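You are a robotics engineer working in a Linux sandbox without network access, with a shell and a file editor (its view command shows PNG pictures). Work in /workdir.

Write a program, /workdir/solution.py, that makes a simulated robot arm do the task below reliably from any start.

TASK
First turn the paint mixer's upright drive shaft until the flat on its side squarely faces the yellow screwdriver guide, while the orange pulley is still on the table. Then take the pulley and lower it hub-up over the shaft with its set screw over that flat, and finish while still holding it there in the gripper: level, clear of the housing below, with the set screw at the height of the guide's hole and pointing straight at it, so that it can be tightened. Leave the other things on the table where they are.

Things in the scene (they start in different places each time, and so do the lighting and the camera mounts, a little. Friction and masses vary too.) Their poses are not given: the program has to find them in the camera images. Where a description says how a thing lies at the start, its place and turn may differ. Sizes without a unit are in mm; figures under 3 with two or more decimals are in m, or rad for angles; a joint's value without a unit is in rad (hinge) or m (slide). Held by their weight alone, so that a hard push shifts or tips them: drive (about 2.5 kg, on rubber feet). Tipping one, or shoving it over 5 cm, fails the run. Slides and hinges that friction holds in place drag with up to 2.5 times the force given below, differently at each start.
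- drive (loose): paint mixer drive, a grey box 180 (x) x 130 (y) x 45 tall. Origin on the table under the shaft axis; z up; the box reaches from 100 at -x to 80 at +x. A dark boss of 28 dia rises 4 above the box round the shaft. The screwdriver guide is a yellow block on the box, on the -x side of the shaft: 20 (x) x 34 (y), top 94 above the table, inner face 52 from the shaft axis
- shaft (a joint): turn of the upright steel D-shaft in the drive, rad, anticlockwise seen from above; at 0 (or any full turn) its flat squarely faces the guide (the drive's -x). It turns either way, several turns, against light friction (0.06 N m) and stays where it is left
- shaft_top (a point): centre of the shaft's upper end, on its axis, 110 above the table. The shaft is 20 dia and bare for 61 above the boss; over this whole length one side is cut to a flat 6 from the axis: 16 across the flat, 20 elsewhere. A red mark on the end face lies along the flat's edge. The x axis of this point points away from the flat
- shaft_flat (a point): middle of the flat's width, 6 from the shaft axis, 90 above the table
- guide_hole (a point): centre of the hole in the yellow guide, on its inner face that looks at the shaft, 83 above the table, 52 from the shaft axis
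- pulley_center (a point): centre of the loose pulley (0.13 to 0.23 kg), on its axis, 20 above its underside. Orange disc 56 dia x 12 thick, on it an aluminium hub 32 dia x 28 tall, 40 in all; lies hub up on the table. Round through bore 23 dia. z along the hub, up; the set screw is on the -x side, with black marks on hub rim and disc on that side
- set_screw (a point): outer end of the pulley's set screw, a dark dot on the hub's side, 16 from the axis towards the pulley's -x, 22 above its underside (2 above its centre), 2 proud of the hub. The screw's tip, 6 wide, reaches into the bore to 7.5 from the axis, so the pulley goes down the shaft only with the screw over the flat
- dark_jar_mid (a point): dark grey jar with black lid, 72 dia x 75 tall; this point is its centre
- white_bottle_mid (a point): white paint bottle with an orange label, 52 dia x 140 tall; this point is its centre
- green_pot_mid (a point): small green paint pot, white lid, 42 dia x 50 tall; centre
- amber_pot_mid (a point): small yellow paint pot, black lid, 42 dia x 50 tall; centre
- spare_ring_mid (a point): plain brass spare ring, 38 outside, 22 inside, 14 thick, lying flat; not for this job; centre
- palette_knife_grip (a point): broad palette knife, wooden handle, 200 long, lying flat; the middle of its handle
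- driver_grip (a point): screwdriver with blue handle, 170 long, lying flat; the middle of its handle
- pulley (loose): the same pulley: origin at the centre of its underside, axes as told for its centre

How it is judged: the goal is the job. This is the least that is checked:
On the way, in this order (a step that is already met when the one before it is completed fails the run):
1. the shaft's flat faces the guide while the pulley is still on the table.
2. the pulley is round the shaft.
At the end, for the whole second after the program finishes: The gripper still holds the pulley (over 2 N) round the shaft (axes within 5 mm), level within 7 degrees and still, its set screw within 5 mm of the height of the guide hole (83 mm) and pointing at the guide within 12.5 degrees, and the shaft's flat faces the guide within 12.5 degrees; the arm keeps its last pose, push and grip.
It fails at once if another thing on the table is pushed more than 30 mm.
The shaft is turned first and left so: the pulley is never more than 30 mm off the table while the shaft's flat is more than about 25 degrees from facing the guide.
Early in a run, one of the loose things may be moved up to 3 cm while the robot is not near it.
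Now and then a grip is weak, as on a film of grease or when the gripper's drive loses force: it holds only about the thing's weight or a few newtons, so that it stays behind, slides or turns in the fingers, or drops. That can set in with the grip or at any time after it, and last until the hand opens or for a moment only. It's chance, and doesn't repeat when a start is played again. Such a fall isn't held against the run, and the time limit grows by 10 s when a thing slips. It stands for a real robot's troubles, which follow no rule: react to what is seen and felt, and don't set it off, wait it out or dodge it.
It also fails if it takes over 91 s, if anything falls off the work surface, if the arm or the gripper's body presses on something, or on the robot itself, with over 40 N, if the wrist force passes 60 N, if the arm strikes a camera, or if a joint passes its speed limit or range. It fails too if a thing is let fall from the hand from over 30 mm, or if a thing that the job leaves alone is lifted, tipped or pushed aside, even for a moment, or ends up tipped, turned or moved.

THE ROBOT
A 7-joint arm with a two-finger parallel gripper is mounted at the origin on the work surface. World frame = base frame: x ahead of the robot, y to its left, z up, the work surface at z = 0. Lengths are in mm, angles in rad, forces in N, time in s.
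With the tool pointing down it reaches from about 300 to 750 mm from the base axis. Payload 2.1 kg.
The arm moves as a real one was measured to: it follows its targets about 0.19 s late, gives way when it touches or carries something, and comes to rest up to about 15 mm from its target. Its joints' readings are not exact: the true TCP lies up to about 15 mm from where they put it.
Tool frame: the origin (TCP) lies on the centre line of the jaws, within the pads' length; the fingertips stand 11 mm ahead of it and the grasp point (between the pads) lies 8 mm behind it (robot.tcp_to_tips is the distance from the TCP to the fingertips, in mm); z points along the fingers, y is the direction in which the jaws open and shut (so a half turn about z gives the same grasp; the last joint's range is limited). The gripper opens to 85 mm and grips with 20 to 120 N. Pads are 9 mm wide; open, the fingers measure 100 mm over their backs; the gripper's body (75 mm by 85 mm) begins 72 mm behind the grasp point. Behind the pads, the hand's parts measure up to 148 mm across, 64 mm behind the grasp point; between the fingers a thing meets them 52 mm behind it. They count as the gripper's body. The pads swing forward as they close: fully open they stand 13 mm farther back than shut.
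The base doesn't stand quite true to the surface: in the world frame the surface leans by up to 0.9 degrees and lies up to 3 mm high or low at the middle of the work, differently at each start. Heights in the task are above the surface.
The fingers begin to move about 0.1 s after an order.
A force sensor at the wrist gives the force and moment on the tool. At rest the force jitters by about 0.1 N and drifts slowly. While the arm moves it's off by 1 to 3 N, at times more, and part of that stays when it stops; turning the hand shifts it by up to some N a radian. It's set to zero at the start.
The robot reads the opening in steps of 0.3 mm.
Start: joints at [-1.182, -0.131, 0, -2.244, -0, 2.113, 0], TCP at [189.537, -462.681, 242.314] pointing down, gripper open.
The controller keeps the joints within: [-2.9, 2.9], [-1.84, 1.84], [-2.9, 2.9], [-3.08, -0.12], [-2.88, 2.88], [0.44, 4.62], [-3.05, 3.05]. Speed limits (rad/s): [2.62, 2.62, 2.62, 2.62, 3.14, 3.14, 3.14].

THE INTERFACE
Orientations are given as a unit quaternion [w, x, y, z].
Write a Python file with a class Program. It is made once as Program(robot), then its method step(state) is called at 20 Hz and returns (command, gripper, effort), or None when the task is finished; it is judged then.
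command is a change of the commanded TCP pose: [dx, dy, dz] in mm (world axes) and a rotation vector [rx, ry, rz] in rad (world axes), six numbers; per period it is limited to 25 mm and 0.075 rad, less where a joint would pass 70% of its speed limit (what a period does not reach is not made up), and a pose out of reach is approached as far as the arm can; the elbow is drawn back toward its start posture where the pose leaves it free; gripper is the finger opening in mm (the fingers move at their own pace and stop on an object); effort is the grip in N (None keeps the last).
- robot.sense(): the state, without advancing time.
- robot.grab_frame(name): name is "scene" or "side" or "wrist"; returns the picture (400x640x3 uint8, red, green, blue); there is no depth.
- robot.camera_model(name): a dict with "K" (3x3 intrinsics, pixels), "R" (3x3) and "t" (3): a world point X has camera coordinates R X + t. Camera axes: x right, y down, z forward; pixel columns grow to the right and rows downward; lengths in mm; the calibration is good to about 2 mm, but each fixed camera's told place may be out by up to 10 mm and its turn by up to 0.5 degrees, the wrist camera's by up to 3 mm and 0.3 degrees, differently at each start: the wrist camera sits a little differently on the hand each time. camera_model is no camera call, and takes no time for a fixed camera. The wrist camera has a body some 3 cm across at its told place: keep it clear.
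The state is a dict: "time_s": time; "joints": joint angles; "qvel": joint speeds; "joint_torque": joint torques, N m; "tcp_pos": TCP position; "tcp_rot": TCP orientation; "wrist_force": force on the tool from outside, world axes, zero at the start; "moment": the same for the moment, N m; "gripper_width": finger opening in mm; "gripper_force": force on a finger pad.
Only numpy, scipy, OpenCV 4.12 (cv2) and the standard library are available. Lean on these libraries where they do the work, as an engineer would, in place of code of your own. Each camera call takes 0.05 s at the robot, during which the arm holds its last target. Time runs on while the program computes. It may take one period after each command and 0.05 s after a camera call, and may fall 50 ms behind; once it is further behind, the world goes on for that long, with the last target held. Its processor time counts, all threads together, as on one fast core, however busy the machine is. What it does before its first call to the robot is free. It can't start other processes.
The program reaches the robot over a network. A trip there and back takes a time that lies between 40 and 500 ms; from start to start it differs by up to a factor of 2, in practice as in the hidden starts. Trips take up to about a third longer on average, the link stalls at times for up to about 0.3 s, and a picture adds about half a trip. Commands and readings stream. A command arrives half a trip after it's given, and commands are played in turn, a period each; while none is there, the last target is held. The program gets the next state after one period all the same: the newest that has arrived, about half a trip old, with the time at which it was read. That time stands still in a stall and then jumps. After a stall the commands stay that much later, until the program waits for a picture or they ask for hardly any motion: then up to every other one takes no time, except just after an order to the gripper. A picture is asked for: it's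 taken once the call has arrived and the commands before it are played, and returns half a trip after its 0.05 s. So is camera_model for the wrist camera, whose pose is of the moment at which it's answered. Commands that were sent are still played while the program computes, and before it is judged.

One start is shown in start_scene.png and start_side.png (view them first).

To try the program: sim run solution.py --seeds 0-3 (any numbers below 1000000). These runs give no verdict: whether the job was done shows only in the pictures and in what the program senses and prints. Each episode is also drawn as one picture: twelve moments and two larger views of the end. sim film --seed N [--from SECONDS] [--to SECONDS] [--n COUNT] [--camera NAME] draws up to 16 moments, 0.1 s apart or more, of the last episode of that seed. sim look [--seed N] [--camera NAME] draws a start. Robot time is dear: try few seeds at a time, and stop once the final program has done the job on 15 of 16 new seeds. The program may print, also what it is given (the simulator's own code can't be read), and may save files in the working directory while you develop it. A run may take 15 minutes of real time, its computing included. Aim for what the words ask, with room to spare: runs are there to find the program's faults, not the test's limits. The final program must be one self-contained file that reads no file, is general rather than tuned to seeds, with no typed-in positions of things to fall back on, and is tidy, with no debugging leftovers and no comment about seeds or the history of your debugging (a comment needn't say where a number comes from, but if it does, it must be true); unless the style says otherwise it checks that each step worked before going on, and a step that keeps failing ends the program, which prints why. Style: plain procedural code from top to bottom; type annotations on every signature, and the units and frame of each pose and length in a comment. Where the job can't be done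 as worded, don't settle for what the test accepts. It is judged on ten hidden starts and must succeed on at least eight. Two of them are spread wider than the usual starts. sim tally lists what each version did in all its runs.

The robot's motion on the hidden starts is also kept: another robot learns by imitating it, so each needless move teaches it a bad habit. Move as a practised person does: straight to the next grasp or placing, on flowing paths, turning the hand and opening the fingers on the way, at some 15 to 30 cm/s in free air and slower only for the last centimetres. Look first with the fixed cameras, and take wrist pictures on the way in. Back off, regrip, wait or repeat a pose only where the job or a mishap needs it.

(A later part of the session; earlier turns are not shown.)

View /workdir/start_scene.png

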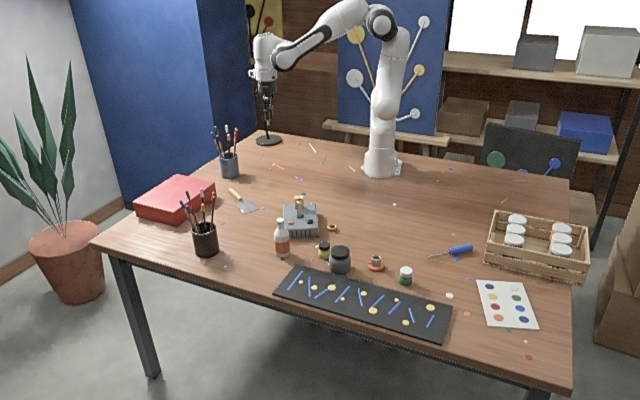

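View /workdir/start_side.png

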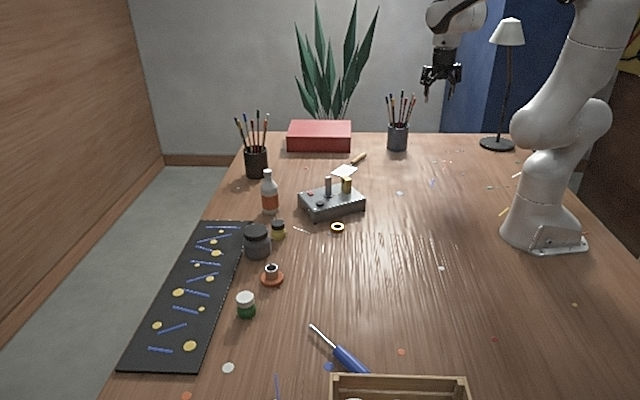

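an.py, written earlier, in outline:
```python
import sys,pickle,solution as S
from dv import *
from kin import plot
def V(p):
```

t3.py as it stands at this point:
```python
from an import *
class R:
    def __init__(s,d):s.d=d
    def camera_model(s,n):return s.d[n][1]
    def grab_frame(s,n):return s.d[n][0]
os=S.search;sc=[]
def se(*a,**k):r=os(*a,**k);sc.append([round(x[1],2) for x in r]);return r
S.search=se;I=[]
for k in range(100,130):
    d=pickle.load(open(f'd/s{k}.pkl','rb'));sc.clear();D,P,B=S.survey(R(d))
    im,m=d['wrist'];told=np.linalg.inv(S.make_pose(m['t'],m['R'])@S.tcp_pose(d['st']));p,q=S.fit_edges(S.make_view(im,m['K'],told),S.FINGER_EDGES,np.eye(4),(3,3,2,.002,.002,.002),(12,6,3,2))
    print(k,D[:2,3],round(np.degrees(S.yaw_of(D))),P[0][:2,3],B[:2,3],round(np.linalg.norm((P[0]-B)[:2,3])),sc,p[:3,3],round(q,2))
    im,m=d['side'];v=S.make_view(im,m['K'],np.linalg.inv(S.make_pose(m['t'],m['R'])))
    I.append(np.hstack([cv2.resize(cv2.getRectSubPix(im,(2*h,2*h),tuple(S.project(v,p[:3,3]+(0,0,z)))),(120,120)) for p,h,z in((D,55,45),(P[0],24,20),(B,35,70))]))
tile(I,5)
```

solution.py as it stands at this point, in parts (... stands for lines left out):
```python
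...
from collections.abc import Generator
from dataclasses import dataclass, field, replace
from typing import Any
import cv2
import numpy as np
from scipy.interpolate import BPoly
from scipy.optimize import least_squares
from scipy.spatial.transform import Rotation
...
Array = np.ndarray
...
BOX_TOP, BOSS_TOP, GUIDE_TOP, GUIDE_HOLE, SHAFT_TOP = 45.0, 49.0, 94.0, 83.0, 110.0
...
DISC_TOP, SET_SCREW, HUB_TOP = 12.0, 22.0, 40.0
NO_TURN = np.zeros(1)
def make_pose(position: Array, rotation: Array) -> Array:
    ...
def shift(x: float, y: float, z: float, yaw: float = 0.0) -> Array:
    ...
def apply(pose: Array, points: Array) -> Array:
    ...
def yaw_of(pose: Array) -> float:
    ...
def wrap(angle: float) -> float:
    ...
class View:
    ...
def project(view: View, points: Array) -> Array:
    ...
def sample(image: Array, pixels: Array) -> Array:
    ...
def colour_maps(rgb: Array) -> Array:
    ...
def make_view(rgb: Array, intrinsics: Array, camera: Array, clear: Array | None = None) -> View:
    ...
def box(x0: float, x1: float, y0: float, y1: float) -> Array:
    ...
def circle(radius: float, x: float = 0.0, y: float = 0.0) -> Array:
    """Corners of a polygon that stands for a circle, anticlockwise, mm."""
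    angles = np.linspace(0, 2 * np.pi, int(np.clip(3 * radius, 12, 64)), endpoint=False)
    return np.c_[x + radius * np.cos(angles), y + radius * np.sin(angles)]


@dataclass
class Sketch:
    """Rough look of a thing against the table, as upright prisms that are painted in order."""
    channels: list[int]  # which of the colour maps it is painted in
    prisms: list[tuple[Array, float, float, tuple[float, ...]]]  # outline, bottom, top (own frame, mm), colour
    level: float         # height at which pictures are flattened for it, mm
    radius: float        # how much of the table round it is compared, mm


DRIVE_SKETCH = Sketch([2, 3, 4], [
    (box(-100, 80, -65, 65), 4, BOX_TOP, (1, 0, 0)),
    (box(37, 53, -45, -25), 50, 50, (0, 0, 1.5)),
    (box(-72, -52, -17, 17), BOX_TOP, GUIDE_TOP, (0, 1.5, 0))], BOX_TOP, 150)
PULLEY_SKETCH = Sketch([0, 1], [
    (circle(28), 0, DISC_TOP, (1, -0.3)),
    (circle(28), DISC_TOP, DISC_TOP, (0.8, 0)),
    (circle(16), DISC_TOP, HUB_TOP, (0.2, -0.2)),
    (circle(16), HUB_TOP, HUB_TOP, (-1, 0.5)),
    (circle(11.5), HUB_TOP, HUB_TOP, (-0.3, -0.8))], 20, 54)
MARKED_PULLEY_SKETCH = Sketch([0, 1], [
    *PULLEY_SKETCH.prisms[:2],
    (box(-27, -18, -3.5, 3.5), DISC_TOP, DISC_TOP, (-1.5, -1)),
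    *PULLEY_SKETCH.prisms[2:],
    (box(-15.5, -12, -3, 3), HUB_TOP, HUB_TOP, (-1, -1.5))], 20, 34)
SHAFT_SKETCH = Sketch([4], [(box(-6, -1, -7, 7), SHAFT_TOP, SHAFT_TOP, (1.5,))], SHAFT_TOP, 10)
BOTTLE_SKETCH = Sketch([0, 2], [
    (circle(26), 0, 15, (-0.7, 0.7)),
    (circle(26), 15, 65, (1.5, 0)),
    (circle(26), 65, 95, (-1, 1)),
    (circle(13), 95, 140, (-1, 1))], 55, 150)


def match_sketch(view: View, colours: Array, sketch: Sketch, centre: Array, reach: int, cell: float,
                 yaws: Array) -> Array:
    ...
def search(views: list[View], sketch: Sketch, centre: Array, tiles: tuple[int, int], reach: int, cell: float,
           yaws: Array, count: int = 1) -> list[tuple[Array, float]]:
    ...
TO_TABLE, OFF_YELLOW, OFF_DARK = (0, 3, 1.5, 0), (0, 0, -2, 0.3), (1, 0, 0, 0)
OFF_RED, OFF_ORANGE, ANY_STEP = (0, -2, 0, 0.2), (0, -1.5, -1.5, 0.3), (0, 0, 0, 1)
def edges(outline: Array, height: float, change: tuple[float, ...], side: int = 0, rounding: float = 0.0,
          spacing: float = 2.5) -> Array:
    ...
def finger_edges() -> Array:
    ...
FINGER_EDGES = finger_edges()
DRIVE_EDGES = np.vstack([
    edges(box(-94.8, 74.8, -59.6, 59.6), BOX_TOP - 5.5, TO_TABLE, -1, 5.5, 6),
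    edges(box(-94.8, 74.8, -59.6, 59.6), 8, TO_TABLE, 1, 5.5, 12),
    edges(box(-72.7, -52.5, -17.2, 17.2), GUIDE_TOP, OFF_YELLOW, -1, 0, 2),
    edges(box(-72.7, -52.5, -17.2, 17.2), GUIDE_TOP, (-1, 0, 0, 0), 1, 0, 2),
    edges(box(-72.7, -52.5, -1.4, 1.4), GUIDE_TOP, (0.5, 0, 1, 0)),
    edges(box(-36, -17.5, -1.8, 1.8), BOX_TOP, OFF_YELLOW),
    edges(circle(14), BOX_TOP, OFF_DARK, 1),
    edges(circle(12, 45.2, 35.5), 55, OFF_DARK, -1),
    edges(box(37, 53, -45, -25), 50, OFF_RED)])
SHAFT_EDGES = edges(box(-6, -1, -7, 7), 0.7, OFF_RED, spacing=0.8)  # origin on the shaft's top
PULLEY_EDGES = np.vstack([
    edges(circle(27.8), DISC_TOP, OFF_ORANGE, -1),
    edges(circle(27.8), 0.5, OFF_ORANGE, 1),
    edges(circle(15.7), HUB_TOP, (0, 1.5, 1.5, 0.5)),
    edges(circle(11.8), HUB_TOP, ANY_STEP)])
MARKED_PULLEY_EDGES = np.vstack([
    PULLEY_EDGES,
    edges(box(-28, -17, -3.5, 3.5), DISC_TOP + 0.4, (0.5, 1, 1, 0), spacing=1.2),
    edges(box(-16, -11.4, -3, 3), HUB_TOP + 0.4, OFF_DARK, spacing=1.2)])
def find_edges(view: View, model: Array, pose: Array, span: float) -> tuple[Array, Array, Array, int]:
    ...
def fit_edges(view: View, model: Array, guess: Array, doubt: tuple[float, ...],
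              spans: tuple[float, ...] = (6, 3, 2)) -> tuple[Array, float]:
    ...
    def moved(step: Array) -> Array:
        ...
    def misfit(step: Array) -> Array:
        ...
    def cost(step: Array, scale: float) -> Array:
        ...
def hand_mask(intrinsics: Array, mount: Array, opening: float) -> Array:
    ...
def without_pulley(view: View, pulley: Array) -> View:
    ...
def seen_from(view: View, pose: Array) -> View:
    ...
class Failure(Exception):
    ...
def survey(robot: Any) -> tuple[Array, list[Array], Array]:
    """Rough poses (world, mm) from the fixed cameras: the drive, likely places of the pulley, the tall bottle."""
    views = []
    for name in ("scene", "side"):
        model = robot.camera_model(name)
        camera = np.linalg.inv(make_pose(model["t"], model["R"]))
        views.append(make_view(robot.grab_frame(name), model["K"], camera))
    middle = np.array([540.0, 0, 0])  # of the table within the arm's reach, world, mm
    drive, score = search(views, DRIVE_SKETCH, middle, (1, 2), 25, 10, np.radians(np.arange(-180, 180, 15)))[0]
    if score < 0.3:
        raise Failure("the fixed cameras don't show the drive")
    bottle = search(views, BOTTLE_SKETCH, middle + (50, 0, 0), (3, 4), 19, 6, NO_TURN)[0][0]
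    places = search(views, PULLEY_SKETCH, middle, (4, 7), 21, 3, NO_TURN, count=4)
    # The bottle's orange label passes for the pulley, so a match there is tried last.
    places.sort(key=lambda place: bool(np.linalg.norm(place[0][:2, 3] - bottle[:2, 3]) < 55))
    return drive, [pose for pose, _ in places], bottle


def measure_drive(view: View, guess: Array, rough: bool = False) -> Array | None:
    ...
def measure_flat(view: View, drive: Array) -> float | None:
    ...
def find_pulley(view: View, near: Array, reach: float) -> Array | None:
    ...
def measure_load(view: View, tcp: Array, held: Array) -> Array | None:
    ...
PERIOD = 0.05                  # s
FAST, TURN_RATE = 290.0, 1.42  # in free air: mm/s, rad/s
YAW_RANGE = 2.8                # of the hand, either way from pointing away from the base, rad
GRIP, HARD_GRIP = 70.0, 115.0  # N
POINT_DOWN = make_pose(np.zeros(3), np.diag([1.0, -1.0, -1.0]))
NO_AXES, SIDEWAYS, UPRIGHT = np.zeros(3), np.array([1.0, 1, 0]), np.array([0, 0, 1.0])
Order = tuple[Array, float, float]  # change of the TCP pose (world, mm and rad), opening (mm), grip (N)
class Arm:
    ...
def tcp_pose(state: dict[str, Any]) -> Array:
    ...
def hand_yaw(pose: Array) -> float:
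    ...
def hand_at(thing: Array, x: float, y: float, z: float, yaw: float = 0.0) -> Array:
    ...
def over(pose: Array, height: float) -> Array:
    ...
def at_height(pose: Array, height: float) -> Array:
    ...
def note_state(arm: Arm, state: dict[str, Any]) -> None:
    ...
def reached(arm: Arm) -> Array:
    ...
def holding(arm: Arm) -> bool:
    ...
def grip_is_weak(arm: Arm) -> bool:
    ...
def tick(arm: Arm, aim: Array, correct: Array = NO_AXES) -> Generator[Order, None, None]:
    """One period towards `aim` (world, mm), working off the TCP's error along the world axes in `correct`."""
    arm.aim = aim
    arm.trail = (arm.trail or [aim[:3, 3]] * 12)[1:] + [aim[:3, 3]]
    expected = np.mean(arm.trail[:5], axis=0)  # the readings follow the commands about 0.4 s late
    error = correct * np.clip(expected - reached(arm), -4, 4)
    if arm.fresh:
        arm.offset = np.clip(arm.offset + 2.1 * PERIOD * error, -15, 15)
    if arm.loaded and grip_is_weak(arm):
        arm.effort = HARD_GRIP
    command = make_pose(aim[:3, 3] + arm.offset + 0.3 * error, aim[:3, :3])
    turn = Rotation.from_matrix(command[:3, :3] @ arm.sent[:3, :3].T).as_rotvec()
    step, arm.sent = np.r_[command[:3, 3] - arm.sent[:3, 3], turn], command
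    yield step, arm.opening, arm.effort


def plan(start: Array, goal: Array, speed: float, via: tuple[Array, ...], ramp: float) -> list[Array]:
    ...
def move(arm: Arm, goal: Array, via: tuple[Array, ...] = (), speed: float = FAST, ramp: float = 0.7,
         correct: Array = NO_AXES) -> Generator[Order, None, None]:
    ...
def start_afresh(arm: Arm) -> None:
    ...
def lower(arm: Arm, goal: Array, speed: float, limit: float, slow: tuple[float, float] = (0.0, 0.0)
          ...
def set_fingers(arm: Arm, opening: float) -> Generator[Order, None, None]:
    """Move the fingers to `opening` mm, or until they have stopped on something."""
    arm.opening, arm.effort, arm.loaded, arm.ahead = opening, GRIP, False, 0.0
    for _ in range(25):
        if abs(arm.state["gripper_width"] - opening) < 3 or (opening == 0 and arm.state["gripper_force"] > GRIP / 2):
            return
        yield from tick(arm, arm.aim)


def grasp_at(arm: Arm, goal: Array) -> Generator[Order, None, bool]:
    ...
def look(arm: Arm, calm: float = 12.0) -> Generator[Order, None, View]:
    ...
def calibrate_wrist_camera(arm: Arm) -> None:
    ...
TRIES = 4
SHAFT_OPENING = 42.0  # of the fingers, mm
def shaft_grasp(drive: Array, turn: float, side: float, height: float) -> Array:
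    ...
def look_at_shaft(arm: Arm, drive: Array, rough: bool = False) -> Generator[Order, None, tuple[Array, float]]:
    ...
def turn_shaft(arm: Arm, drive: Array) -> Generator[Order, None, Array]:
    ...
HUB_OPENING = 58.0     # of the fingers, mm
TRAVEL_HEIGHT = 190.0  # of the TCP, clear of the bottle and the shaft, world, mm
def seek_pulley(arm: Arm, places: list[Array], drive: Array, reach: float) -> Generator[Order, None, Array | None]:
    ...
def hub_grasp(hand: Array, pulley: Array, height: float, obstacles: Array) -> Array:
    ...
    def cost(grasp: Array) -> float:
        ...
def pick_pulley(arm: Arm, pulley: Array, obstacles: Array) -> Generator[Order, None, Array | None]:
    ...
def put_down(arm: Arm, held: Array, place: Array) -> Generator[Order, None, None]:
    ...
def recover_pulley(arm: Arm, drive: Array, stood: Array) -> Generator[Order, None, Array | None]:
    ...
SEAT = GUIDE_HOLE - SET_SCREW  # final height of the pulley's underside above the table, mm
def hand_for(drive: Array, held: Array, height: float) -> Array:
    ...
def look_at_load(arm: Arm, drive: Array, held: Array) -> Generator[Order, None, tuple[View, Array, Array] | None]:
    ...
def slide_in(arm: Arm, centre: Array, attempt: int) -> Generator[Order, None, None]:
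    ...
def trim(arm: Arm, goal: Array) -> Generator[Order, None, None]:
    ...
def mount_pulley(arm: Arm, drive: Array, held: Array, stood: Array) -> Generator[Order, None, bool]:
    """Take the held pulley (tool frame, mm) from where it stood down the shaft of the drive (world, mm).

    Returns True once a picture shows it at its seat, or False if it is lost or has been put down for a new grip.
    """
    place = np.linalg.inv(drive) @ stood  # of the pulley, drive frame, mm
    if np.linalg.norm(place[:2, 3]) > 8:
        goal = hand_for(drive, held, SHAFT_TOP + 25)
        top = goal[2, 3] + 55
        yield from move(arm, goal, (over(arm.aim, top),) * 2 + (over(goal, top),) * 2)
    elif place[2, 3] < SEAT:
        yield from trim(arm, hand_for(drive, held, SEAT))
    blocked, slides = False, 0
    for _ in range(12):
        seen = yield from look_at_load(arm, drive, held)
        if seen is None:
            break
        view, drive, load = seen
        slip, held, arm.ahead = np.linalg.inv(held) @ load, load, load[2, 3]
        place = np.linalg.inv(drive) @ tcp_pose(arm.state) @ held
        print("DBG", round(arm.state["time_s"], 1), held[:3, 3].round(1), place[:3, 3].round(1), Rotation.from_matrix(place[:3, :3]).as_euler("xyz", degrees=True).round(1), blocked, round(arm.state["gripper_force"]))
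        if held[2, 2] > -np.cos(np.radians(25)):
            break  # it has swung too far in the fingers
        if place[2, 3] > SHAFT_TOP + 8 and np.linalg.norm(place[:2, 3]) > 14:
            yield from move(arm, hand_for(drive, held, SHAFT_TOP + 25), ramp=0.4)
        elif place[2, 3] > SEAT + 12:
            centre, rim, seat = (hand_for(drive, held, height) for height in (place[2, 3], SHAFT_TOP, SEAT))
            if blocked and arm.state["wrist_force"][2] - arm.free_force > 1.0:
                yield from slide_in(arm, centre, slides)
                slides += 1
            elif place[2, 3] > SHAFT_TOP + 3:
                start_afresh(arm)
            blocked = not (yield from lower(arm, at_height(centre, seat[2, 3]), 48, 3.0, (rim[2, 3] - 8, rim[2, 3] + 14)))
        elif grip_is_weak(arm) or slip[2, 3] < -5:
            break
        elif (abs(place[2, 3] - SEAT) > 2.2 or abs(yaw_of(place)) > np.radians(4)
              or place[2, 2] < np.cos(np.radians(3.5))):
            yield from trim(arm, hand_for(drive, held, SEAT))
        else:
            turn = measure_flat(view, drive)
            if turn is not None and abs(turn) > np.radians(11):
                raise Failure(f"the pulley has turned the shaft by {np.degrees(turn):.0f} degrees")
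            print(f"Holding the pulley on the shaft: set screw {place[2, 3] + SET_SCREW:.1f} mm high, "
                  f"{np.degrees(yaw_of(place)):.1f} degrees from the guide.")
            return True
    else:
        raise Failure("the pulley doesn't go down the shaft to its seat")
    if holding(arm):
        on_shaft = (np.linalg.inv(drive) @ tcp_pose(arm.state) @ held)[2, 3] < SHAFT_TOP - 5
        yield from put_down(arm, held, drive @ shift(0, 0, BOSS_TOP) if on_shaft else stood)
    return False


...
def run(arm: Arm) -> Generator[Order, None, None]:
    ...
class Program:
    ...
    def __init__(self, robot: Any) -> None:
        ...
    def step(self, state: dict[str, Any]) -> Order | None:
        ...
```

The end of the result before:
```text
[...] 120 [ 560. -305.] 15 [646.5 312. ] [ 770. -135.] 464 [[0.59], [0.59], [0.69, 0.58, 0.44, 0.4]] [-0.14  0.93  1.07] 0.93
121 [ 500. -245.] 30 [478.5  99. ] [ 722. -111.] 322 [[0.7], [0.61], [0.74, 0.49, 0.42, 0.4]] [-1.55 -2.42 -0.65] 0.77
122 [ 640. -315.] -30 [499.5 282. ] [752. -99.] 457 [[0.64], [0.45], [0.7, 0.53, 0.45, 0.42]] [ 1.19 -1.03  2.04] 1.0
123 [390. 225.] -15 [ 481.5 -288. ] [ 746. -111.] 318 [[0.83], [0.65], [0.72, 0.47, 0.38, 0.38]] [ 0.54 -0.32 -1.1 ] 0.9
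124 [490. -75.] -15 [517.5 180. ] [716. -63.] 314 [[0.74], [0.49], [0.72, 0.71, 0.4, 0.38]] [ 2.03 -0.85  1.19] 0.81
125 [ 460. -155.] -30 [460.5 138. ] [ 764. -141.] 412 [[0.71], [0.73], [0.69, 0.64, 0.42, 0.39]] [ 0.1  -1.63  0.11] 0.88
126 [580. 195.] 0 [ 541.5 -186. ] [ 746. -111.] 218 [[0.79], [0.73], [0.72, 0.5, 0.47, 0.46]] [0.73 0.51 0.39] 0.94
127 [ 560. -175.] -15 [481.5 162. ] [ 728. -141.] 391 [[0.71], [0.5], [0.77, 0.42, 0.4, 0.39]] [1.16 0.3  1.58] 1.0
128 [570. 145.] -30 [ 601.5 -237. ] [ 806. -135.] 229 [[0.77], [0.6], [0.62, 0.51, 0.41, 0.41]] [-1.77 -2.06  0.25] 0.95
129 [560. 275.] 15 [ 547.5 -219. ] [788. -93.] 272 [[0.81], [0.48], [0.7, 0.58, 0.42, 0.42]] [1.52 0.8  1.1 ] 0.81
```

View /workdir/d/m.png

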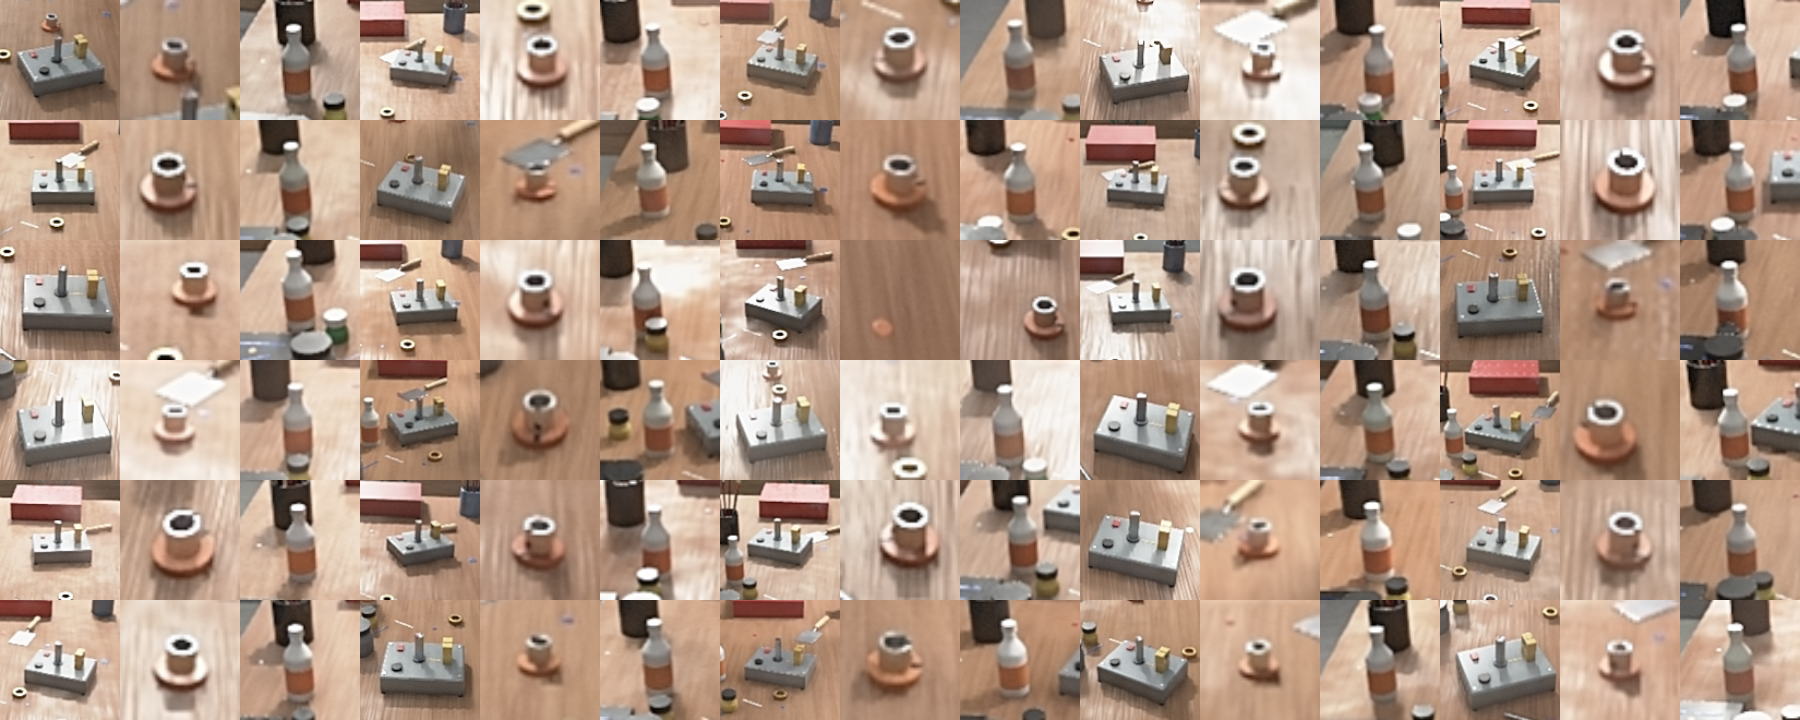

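```bash
cd /workdir; cat > t4.py <<'E'
from an import *
from multiprocessing import Pool
c=S.circle
def sk(ch,w,o,level,r): return S.Sketch(ch,[(c(26),0,12,w),(c(26),12,65,o),(c(26),65,95,w),(c(13),95,140,w)],level,r)
K=[S.BOTTLE_SKETCH,sk([0,2],(-1,1),(1.5,0),55,90),sk([0],(-1,),(1.5,),55,90),sk([0],(-1,),(1.5,),50,70),sk([0,1],(-1,.4),(1.5,-.2),55,90),sk([0,1],(-1,.4),(1.5,-.2),60,120),sk([0],(-.6,),(2,),45,90),sk([0,1],(-.6,.4),(2,-.2),45,90)]
def f(k):
    d=pickle.load(open(f'd/s{k}.pkl','rb'));vs=[S.make_view(d[n][0],d[n][1]['K'],np.linalg.inv(S.make_pose(d[n][1]['t'],d[n][1]['R']))) for n in('scene','side')];o=[]
    for s in K:
        r=S.search(vs,s,np.array([590.,0,0]),(3,4),19,6,S.NO_TURN,4);t=[690<p[0,3]<840 and -180<p[1,3]<-50 for p,_ in r]
        o.append((max([x[1] for x,a in zip(r,t) if a]+[0]),max([x[1] for x,a in zip(r,t) if not a]+[0])))
    return o
R=np.array(Pool(4).map(f,list(range(12))+list(range(100,130))));m=R[...,0]-R[...,1];print(m.mean(0),np.sort(m,0)[:3],R[...,0].min(0),R[...,1].max(0),sep='\n')
E
python3 t4.py
```

```text
[0.2  0.3  0.28 0.24 0.25 0.2  0.24 0.22]
[[-0.02  0.05  0.01  0.03  0.03 -0.01 -0.04 -0.02]
 [ 0.02  0.1   0.05  0.07  0.05  0.05  0.03  0.03]
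 [ 0.03  0.11  0.12  0.09  0.08  0.05  0.08  0.04]]
[0.36 0.56 0.59 0.65 0.51 0.44 0.61 0.51]
[0.46 0.64 0.74 0.79 0.61 0.54 0.79 0.63]
```

```bash
cd /workdir; python3 - <<'E'
s=open('vis.py').read()
def rep(a,b):
    global s
    assert a in s,a
    s=s.replace(a,b)
rep('''    (circle(26), 0, 15, (-0.7, 0.7)),
    (circle(26), 15, 65, (1.5, 0)),''','''    (circle(26), 0, 12, (-1, 1)),
    (circle(26), 12, 65, (1.5, 0)),''')
rep("(-1, 1))], 55, 150)","(-1, 1))], 55, 90)")
rep('''so a match there is tried last.
    places.sort(key=lambda place: bool(np.linalg.norm(place[0][:2, 3] - bottle[:2, 3]) < 55))''','''so a match there counts for less.
    places.sort(key=lambda place: 0.28 * (np.linalg.norm(place[0][:2, 3] - bottle[:2, 3]) < 55) - place[1])''')
open('vis.py','w').write(s)
s=open('mot.py').read()
s=''.join(l for l in s.splitlines(True) if '"DBG"' not in l)
rep('''    if arm.loaded and grip_is_weak(arm):
        arm.effort = HARD_GRIP
''','''    if arm.loaded and arm.effort < HARD_GRIP and arm.state["gripper_force"] < 0.7 * GRIP:
        print("The grip has weakened: squeezing harder.")
        arm.effort = HARD_GRIP
''')
rep('''    for _ in range(25):
        if abs(arm.state["gripper_width"] - opening) < 3 or (opening == 0 and arm.state["gripper_force"] > GRIP / 2):''','''    for _ in range(25):
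        if abs(arm.state["gripper_width"] - opening) < 3 or (opening == 0 and arm.state["gripper_force"] > 0.7 * GRIP):''')
rep('''                yield from slide_in(''','''                print(f"The pulley has caught, {np.linalg.norm(place[:2, 3]):.1f} mm off the axis: sliding it in.")
                yield from slide_in(''')
rep('''f"{np.degrees(yaw_of(place)):.1f} degrees from the guide.")''','''f"{np.degrees(yaw_of(place)):.1f} degrees from the guide, "
                  f"tilt {np.degrees(np.arccos(min(place[2, 2], 1))):.1f} degrees; "
                  + ("the flat is hidden." if turn is None else f"flat {np.degrees(turn):.1f} degrees from the guide."))''')
open('mot.py','w').write(s)
E
cat vis.py mot.py > solution.py; python3 t3.py | awk '{print $1,$2,$3,$4,$5,$6,$7,$8,$9,$10,$11,$12}' | sed -n '4,14p'; awk 'length>120{print FILENAME":"FNR}' solution.py; sed -n 1,400p solution.py
```

```text
103 [500. 125.] 15 [ 499.5 -249. ] [728. -87.] 280 [[0.6],
104 [ 570. -195.] -15 [529.5 231. ] [740. -99.] 391 [[0.72],
105 [ 550. -185.] 0 [520.5 177. ] [ 740. -105.] 357
106 [490. 125.] -15 [ 550.5 -264. ] [ 812. -165.] 280
107 [ 470. -205.] 0 [466.5 135. ] [722. -93.] 342 [[0.77],
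108 [ 550. -295.] 0 [532.5 87. ] [ 800. -129.] 344
109 [ 600. -195.] 15 [490.5 312. ] [722. -87.] 461 [[0.67],
110 [440. 235.] 0 [ 553.5 -114. ] [ 806. -105.] 253
111 [ 450. -185.] 0 [583.5 186. ] [ 716. -111.] 325
112 [ 560. -125.] -30 [493.5 213. ] [ 836. -117.] 476
113 [ 460. -265.] 0 [553.5 264. ] [746. -81.] 395 [[0.65],
solution.py:684
solution.py:842
"""Turn the mixer's shaft until its flat faces the guide, then hold the pulley on it, ready to be tightened.

Lengths are in mm, angles in rad, forces in N and times in s. "World" is the base frame as the joint
readings give it, which is a centimetre or two out. So the fixed cameras only say where to go, and every
grasp and the placing are aimed from a wrist picture taken just above the spot.
"""
from collections.abc import Generator
from dataclasses import dataclass, field, replace
from typing import Any

import cv2
import numpy as np
from scipy.interpolate import BPoly
from scipy.optimize import least_squares
from scipy.spatial.transform import Rotation

cv2.setNumThreads(1)

Array = np.ndarray

# Heights above the table, mm.
BOX_TOP, BOSS_TOP, GUIDE_TOP, GUIDE_HOLE, SHAFT_TOP = 45.0, 49.0, 94.0, 83.0, 110.0
# Heights above the pulley's underside, mm.
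DISC_TOP, SET_SCREW, HUB_TOP = 12.0, 22.0, 40.0
NO_TURN = np.zeros(1)


# ---------------------------------------------------------------- geometry
# A pose is a 4x4 matrix, in mm, that takes a thing's own coordinates to world coordinates.

def make_pose(position: Array, rotation: Array) -> Array:
    """Pose from a position (mm) and a 3x3 rotation."""
    pose = np.eye(4)
    pose[:3, :3], pose[:3, 3] = rotation, position
    return pose


def shift(x: float, y: float, z: float, yaw: float = 0.0) -> Array:
    """Pose at (x, y, z) mm, turned by yaw rad about z."""
    return make_pose(np.array([x, y, z]), Rotation.from_euler("z", yaw).as_matrix())


def apply(pose: Array, points: Array) -> Array:
    """Points (mm) taken from the pose's own frame to its parent frame."""
    return points @ pose[:3, :3].T + pose[:3, 3]


def yaw_of(pose: Array) -> float:
    """Heading of the pose's x axis in its parent frame, rad."""
    return float(np.arctan2(pose[1, 0], pose[0, 0]))


def wrap(angle: float) -> float:
    """The same angle within +-pi rad."""
    return (angle + np.pi) % (2 * np.pi) - np.pi


# ---------------------------------------------------------------- pictures

@dataclass
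class View:
    """A picture with the camera that took it."""
    tones: Array       # the picture as lightness, red-green and yellow-blue
    colours: Array     # its colour maps
    intrinsics: Array  # 3x3, pixels
    camera: Array      # pose of the camera, world frame, mm
    clear: Array       # 1 in the pixels that the hand and its load don't hide


def project(view: View, points: Array) -> Array:
    """Pixels of world points (mm)."""
    rays = (points - view.camera[:3, 3]) @ view.camera[:3, :3] @ view.intrinsics.T
    return rays[..., :2] / rays[..., 2:]


def sample(image: Array, pixels: Array) -> Array:
    """Values of an image at a 2-D array of pixels; 0 outside the image."""
    return cv2.remap(image, pixels.astype(np.float32), None, cv2.INTER_LINEAR)


def colour_maps(rgb: Array) -> Array:
    """Per pixel: how orange, light, grey, yellow and red it is, from ratios that shade hardly changes."""
    red, green, blue = cv2.split(np.log(rgb.astype(np.float32) + 10))
    return cv2.merge([
        np.clip((red - green) / 0.25, 0, 2.6),
        green,
        np.clip(1.5 - np.abs(red - green) / 0.1 - np.abs(green - blue) / 0.2, 0, 1),
        np.clip((green - blue - 1.3 * np.abs(red - green)) / 0.2, 0, 1) * 1.5,
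        np.clip((red - green - np.maximum(green - blue, 0)) / 0.4, 0, 1) * 1.5])


def make_view(rgb: Array, intrinsics: Array, camera: Array, clear: Array | None = None) -> View:
    """View from a picture and its camera's pose (world, mm)."""
    mix = np.array([[0.12, 0.23, 0.04], [0.38, -0.38, 0], [0.1, 0.3, -0.4]])
    tones = cv2.GaussianBlur(cv2.transform(rgb.astype(np.float32), mix), (0, 0), 0.7)
    return View(tones, colour_maps(rgb), intrinsics, camera, np.ones_like(tones[..., 0]) if clear is None else clear)


def box(x0: float, x1: float, y0: float, y1: float) -> Array:
    """Corners of a rectangle, anticlockwise, mm."""
    return np.array([(x0, y0), (x1, y0), (x1, y1), (x0, y1)], float)


def circle(radius: float, x: float = 0.0, y: float = 0.0) -> Array:
    """Corners of a polygon that stands for a circle, anticlockwise, mm."""
    angles = np.linspace(0, 2 * np.pi, int(np.clip(3 * radius, 12, 64)), endpoint=False)
    return np.c_[x + radius * np.cos(angles), y + radius * np.sin(angles)]


@dataclass
class Sketch:
    """Rough look of a thing against the table, as upright prisms that are painted in order."""
    channels: list[int]  # which of the colour maps it is painted in
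    prisms: list[tuple[Array, float, float, tuple[float, ...]]]  # outline, bottom, top (own frame, mm), colour
    level: float         # height at which pictures are flattened for it, mm
    radius: float        # how much of the table round it is compared, mm


DRIVE_SKETCH = Sketch([2, 3, 4], [
    (box(-100, 80, -65, 65), 4, BOX_TOP, (1, 0, 0)),
    (box(37, 53, -45, -25), 50, 50, (0, 0, 1.5)),
    (box(-72, -52, -17, 17), BOX_TOP, GUIDE_TOP, (0, 1.5, 0))], BOX_TOP, 150)
PULLEY_SKETCH = Sketch([0, 1], [
    (circle(28), 0, DISC_TOP, (1, -0.3)),
    (circle(28), DISC_TOP, DISC_TOP, (0.8, 0)),
    (circle(16), DISC_TOP, HUB_TOP, (0.2, -0.2)),
    (circle(16), HUB_TOP, HUB_TOP, (-1, 0.5)),
    (circle(11.5), HUB_TOP, HUB_TOP, (-0.3, -0.8))], 20, 54)
MARKED_PULLEY_SKETCH = Sketch([0, 1], [
    *PULLEY_SKETCH.prisms[:2],
    (box(-27, -18, -3.5, 3.5), DISC_TOP, DISC_TOP, (-1.5, -1)),
    *PULLEY_SKETCH.prisms[2:],
    (box(-15.5, -12, -3, 3), HUB_TOP, HUB_TOP, (-1, -1.5))], 20, 34)
SHAFT_SKETCH = Sketch([4], [(box(-6, -1, -7, 7), SHAFT_TOP, SHAFT_TOP, (1.5,))], SHAFT_TOP, 10)
BOTTLE_SKETCH = Sketch([0, 2], [
    (circle(26), 0, 12, (-1, 1)),
    (circle(26), 12, 65, (1.5, 0)),
    (circle(26), 65, 95, (-1, 1)),
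    (circle(13), 95, 140, (-1, 1))], 55, 90)


def match_sketch(view: View, colours: Array, sketch: Sketch, centre: Array, reach: int, cell: float,
                 yaws: Array) -> Array:
    """Correlation with the sketch for each yaw (rad) and each place within `reach` cells of `centre` (world, mm)."""
    pad = int(sketch.radius / cell)
    span = slice(-reach - pad, reach + pad + 1)
    cells = np.stack(np.mgrid[span, span, 0:1], -1)[:, :, 0] * cell + centre + (0, 0, sketch.level)
    pixels = project(view, cells)
    plan, seen = sample(colours, pixels), sample(view.clear, pixels) > 0.99
    if not seen.any():
        return np.zeros((len(yaws), 2 * reach + 1, 2 * reach + 1))
    plan[~seen] = np.median(plan[seen][::7], axis=0)
    eye = view.camera[:3, 3] - centre
    scores = []
    for yaw in yaws:
        drawing = np.zeros((4 * pad + 2, 4 * pad + 2, len(sketch.channels)), np.float32)
        for outline, bottom, top, colour in sketch.prisms:
            turned = outline @ shift(0, 0, 0, yaw)[:2, :2].T
            corners = np.vstack([eye[:2] + (turned - eye[:2]) * (eye[2] - sketch.level) / (eye[2] - z)
                                 for z in (bottom, top)])
            hull = cv2.convexHull(np.int32((corners[:, ::-1] * 2 / cell + 2 * pad + 0.5) * 16))
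            cv2.fillConvexPoly(drawing, hull, colour, cv2.LINE_8, 4)
        drawing = cv2.GaussianBlur(cv2.resize(drawing, None, fx=0.5, fy=0.5, interpolation=cv2.INTER_AREA), (3, 3), 0)
        scores.append(cv2.matchTemplate(plan, drawing, cv2.TM_CCOEFF_NORMED))
    return np.array(scores)


def search(views: list[View], sketch: Sketch, centre: Array, tiles: tuple[int, int], reach: int, cell: float,
           yaws: Array, count: int = 1) -> list[tuple[Array, float]]:
    """The best distinct upright poses (world, mm) of a thing at the height of `centre`, with their scores."""
    tile = (2 * reach + 1) * cell
    xs, ys = ((np.arange(n) - (n - 1) / 2) * tile for n in tiles)
    score = np.zeros(1)
    for view in views:
        colours = np.ascontiguousarray(view.colours[..., sketch.channels])
        layers = np.block([[match_sketch(view, colours, sketch, centre + (x, y, 0), reach, cell, yaws)
                            for y in ys] for x in xs])
        if len(views) > 1:  # the fixed cameras disagree by a centimetre or two
            slack = np.ones((2 * int(12 / cell) + 1,) * 2, np.uint8)
            layers = np.array([0.9 * cv2.dilate(layer, slack) + 0.1 * layer for layer in layers])
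        score = score + layers / len(views)
    found, apart = [], int(50 / cell)
    for _ in range(count):
        i, row, column = np.unravel_index(score.argmax(), score.shape)
        x, y = (np.array([row, column]) - (np.array(score.shape[1:]) - 1) / 2) * cell + centre[:2]
        found.append((shift(x, y, centre[2], yaws[i]), float(score[i, row, column])))
        score[:, max(row - apart, 0):row + apart, max(column - apart, 0):column + apart] = -np.inf
    return found


# An edge model is an array with a row for each short piece of a thing's edges, in its own frame (mm):
# point (3), direction with the inside on its left (3), normal of a face that must be turned to the camera (3),
# radius of the rounding (1), and the weights of the steps, going outwards, in the three tones and |lightness| (4).
TO_TABLE, OFF_YELLOW, OFF_DARK = (0, 3, 1.5, 0), (0, 0, -2, 0.3), (1, 0, 0, 0)
OFF_RED, OFF_ORANGE, ANY_STEP = (0, -2, 0, 0.2), (0, -1.5, -1.5, 0.3), (0, 0, 0, 1)


def edges(outline: Array, height: float, change: tuple[float, ...], side: int = 0, rounding: float = 0.0,
          spacing: float = 2.5) -> Array:
    """Edge model of a level outline (mm): all of it, or only its near (side 1) or far (side -1) part."""
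    rows = []
    for start, end in zip(outline, np.roll(outline, -1, axis=0)):
        length = np.linalg.norm(end - start)
        dx, dy = (end - start) / length
        count = max(int(length / spacing), 1)
        for share in (np.arange(count) + 1) / (count + 1):
            rows.append([*(start + share * (end - start)), height, dx, dy, 0, side * dy, -side * dx, 0,
                         rounding, *change])
    return np.array(rows)


def finger_edges() -> Array:
    """Edge model of the fully open fingers' outline in the wrist picture, tool frame, mm."""
    lines = np.array([[(4.5, 43.4, -45), (4.5, 43.4, -2)], [(4.5, 43.4, -2), (-4.5, 43.4, -2)],
                      [(-4.2, 44.4, -2.6), (-4.2, 50.3, -2.6)], [(-7, 51.5, -26.6), (-7, 55, -26.6)],
                      [(-7, 55, -26.6), (-7, 57, -30.6)], [(-7, 57, -30.6), (-7, 56.8, -52)]])
    rows = []
    for start, end in [*lines, *(lines[:, ::-1] * (1, -1, 1))]:
        length = np.linalg.norm(end - start)
        for share in np.linspace(0.2, 0.8, int(np.clip(length, 5, 10))):
            rows.append([*(start + share * (end - start)), *((end - start) / length), 0, 0, 0, 0, 1, 1, 1, 0])
    return np.array(rows)


FINGER_EDGES = finger_edges()
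DRIVE_EDGES = np.vstack([
    edges(box(-94.8, 74.8, -59.6, 59.6), BOX_TOP - 5.5, TO_TABLE, -1, 5.5, 6),
    edges(box(-94.8, 74.8, -59.6, 59.6), 8, TO_TABLE, 1, 5.5, 12),
    edges(box(-72.7, -52.5, -17.2, 17.2), GUIDE_TOP, OFF_YELLOW, -1, 0, 2),
    edges(box(-72.7, -52.5, -17.2, 17.2), GUIDE_TOP, (-1, 0, 0, 0), 1, 0, 2),
    edges(box(-72.7, -52.5, -1.4, 1.4), GUIDE_TOP, (0.5, 0, 1, 0)),
    edges(box(-36, -17.5, -1.8, 1.8), BOX_TOP, OFF_YELLOW),
    edges(circle(14), BOX_TOP, OFF_DARK, 1),
    edges(circle(12, 45.2, 35.5), 55, OFF_DARK, -1),
    edges(box(37, 53, -45, -25), 50, OFF_RED)])
SHAFT_EDGES = edges(box(-6, -1, -7, 7), 0.7, OFF_RED, spacing=0.8)  # origin on the shaft's top
PULLEY_EDGES = np.vstack([
    edges(circle(27.8), DISC_TOP, OFF_ORANGE, -1),
    edges(circle(27.8), 0.5, OFF_ORANGE, 1),
    edges(circle(15.7), HUB_TOP, (0, 1.5, 1.5, 0.5)),
    edges(circle(11.8), HUB_TOP, ANY_STEP)])
MARKED_PULLEY_EDGES = np.vstack([
    PULLEY_EDGES,
    edges(box(-28, -17, -3.5, 3.5), DISC_TOP + 0.4, (0.5, 1, 1, 0), spacing=1.2),
    edges(box(-16, -11.4, -3, 3), HUB_TOP + 0.4, OFF_DARK, spacing=1.2)])


def find_edges(view: View, model: Array, pose: Array, span: float) -> tuple[Array, Array, Array, int]:
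    """Look up to `span` pixels across each visible edge of a thing at `pose` (world, mm).

    Returns the model points (own frame, mm), where they were found and their normals (pixels),
    and how many were looked for.
    """
    rays = apply(np.linalg.inv(pose), view.camera[:3, 3]) - model[:, :3]
    outwards = np.cross(model[:, 3:6], rays)
    outwards /= np.linalg.norm(outwards, axis=1, keepdims=True)
    points = model[:, :3] + model[:, 9:10] * outwards
    pixels = project(view, apply(pose, points))
    along = project(view, apply(pose, points + 0.1 * model[:, 3:6])) - pixels
    along /= np.linalg.norm(along, axis=1, keepdims=True)
    normals = along[:, ::-1] * (-1, 1)
    shown = (np.sum(rays * model[:, 6:9], axis=1) >= 0) & (sample(view.clear, pixels[None])[0] > 0.99)
    offsets = np.arange(-span - 1, span + 1.01, 0.5)
    lines = pixels[:, None] + offsets[:, None] * normals[:, None]
    slope = np.gradient(sum(sample(view.tones, lines + k * along[:, None]) for k in (-1, 0, 1)) / 3, 0.5, axis=1)
    response = np.einsum("nsc,nc->ns", slope, model[:, 10:13]) + model[:, 13:14] * np.abs(slope[..., 0])
    best = 1 + np.argmax((response * np.exp(-0.5 * (offsets / span) ** 2))[:, 1:-1], axis=1)
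    rows = np.arange(len(model))
    best = np.clip(best + np.argmax([response[rows, best + k] for k in (-1, 0, 1)], axis=0) - 1, 1, len(offsets) - 2)
    before, peak, after = (response[rows, best + k] for k in (-1, 0, 1))
    good = shown & (peak > 1.5) & (peak >= np.maximum(before, after))
    offset = offsets[best] + 0.25 * (before - after) / np.minimum(before - 2 * peak + after, -1e-6)
    return points[good], (pixels + offset[:, None] * normals)[good], normals[good], int(shown.sum())


def fit_edges(view: View, model: Array, guess: Array, doubt: tuple[float, ...],
              spans: tuple[float, ...] = (6, 3, 2)) -> tuple[Array, float]:
    """Pose (world, mm) at which the model's edges lie on the picture's, and the share of them that do.

    `doubt` is how far the guess may be off: along (mm) and about (rad) its own x, y and z.
    """
    def moved(step: Array) -> Array:
        return guess @ make_pose(step[:3] * doubt[:3], Rotation.from_rotvec(step[3:] * doubt[3:]).as_matrix())

    def misfit(step: Array) -> Array:
        return np.sum((project(view, apply(moved(step), points)) - pixels) * normals, axis=1)

    def cost(step: Array, scale: float) -> Array:
        gaps = misfit(step)  # a Cauchy loss on the edges, a plain square on the guess
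        return np.r_[np.sign(gaps) * scale * np.sqrt(np.log1p((gaps / scale) ** 2)), step]

    solution, share = np.zeros(6), 0.0
    for span in spans:
        points, pixels, normals, shown = find_edges(view, model, moved(solution), span)
        if len(points) < 20:
            return guess, 0.0
        solution = least_squares(cost, solution, args=(span / 4,), method="lm", max_nfev=60, ftol=1e-3).x
        share = np.sum(np.abs(misfit(solution)) < 1.0) / shown
    return moved(solution), float(share)


def hand_mask(intrinsics: Array, mount: Array, opening: float) -> Array:
    """1 in the wrist picture's pixels that the fingers, `opening` mm apart, leave clear."""
    view = View(np.zeros(0), np.zeros(0), intrinsics, mount, np.ones((400, 640), np.float32))
    tip = np.array([0, opening / 2, 11 - 15 * (opening / 85) ** 2.5])  # tool frame, mm, as are the parts
    finger = tip + [(-5.5, -1, 0.5), (5.5, -1, 0.5), (-5.5, 9, 0), (-8, 15, -23), (5.5, -1, -46), (-8, 16, -55)]
    links = np.vstack([tip + [(-21, -1, -65), (-21, 5, -62), (-21, 20, -62), (-21, 45, -80)],
                       [(-5, 12, -95), (-5, 75, -95)]])
    for part in (finger, links):
        for side in (1, -1):
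            cv2.fillConvexPoly(view.clear, cv2.convexHull(np.int32(project(view, part * (1, side, 1)))), 0)
    return view.clear


def without_pulley(view: View, pulley: Array) -> View:
    """The view with the pixels masked that a pulley at this pose (world, mm) hides."""
    hull = np.vstack([np.insert(circle(r), 2, z, axis=1) for r, z in ((30, 0), (30, DISC_TOP), (18, HUB_TOP))])
    pixels = cv2.convexHull(np.int32(project(view, apply(pulley, hull))))
    return replace(view, clear=cv2.fillConvexPoly(view.clear.copy(), pixels, 0))


def seen_from(view: View, pose: Array) -> View:
    """The view with its camera's pose given in the frame of `pose` (world, mm)."""
    return replace(view, camera=np.linalg.inv(pose) @ view.camera)


# ---------------------------------------------------------------- measuring the things

class Failure(Exception):
    """A step that can't be done; its text says why."""


def survey(robot: Any) -> tuple[Array, list[Array], Array]:
    """Rough poses (world, mm) from the fixed cameras: the drive, likely places of the pulley, the tall bottle."""
    views = []
    for name in ("scene", "side"):
        model = robot.camera_model(name)
        camera = np.linalg.inv(make_pose(model["t"], model["R"]))
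        views.append(make_view(robot.grab_frame(name), model["K"], camera))
    middle = np.array([540.0, 0, 0])  # of the table within the arm's reach, world, mm
    drive, score = search(views, DRIVE_SKETCH, middle, (1, 2), 25, 10, np.radians(np.arange(-180, 180, 15)))[0]
    if score < 0.3:
        raise Failure("the fixed cameras don't show the drive")
    bottle = search(views, BOTTLE_SKETCH, middle + (50, 0, 0), (3, 4), 19, 6, NO_TURN)[0][0]
    places = search(views, PULLEY_SKETCH, middle, (4, 7), 21, 3, NO_TURN, count=4)
    # The bottle's orange label passes for the pulley, so a match there counts for less.
    places.sort(key=lambda place: 0.28 * (np.linalg.norm(place[0][:2, 3] - bottle[:2, 3]) < 55) - place[1])
    return drive, [pose for pose, _ in places], bottle


def measure_drive(view: View, guess: Array, rough: bool = False) -> Array | None:
    """The drive's pose (world, mm) from a wrist view; a rough guess may be some 6 cm off, any other 1 cm."""
    if rough:
        guess = guess @ search([seen_from(view, guess)], DRIVE_SKETCH, np.zeros(3), (1, 1), 17, 4,
                               np.radians(np.arange(-30, 31, 5)))[0][0]
    for spans in ((9, 5, 3, 2), (16, 9, 5, 3, 2)):
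        drive, share = fit_edges(view, DRIVE_EDGES, guess, (8, 8, 8, 0.015, 0.015, 0.1), spans)
        if share > 0.55:
            return drive
    return None if rough else measure_drive(view, guess, True)


def measure_flat(view: View, drive: Array) -> float | None:
    """Turn of the shaft in the drive (pose in world, mm), rad: 0 when its flat faces the guide."""
    local = seen_from(view, drive)
    turned, score = search([local], SHAFT_SKETCH, np.zeros(3), (1, 1), 3, 0.7, np.radians(np.arange(-180, 180, 6)))[0]
    if score < 0.45:
        return None
    top, _ = fit_edges(local, SHAFT_EDGES, turned @ shift(0, 0, SHAFT_TOP), (1, 1, 1, 1e-4, 1e-4, 0.2), (2, 2))
    return yaw_of(top)


def find_pulley(view: View, near: Array, reach: float) -> Array | None:
    """The pose (world, mm) of a pulley that stands within `reach` mm of the pose `near`, at about its height."""
    tiles, doubt = int(np.ceil(reach / 50)), (8, 8, 12, 0.012, 0.012)
    for place, score in search([seen_from(view, near)], PULLEY_SKETCH, np.zeros(3), (tiles, tiles),
                               int(reach / tiles / 1.5), 1.5, NO_TURN, count=3):
        if score < 0.3:
            break
        pulley, _ = fit_edges(view, PULLEY_EDGES, near @ place, (*doubt, 1e-6), (7, 4, 2))
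        pulley = pulley @ search([seen_from(view, pulley)], MARKED_PULLEY_SKETCH, np.zeros(3), (1, 1), 0, 0.8,
                                 np.radians(np.arange(-180, 180, 6)))[0][0]
        pulley, share = fit_edges(view, MARKED_PULLEY_EDGES, pulley, (*doubt, 0.1), (3, 2))
        if share > 0.55:
            return pulley
    return None


def measure_load(view: View, tcp: Array, held: Array) -> Array | None:
    """The held pulley's pose in the tool frame (mm); it may have slid or swung between the pads since `held`.

    `tcp` is the hand's pose in the view (world, mm).
    """
    best, best_share = None, 0.5
    for slid in (0, 6, -6, 12, 18):
        for swung in (0, 0.17, -0.17, 0.34, -0.34):
            slip = make_pose(np.array([0, 0, slid]), Rotation.from_euler("y", swung).as_matrix())
            pulley, share = fit_edges(view, MARKED_PULLEY_EDGES, tcp @ slip @ held, (4, 1.5, 5, 0.015, 0.1, 0.1),
                                      (9, 5, 3, 2, 2))
            if share > best_share:
```

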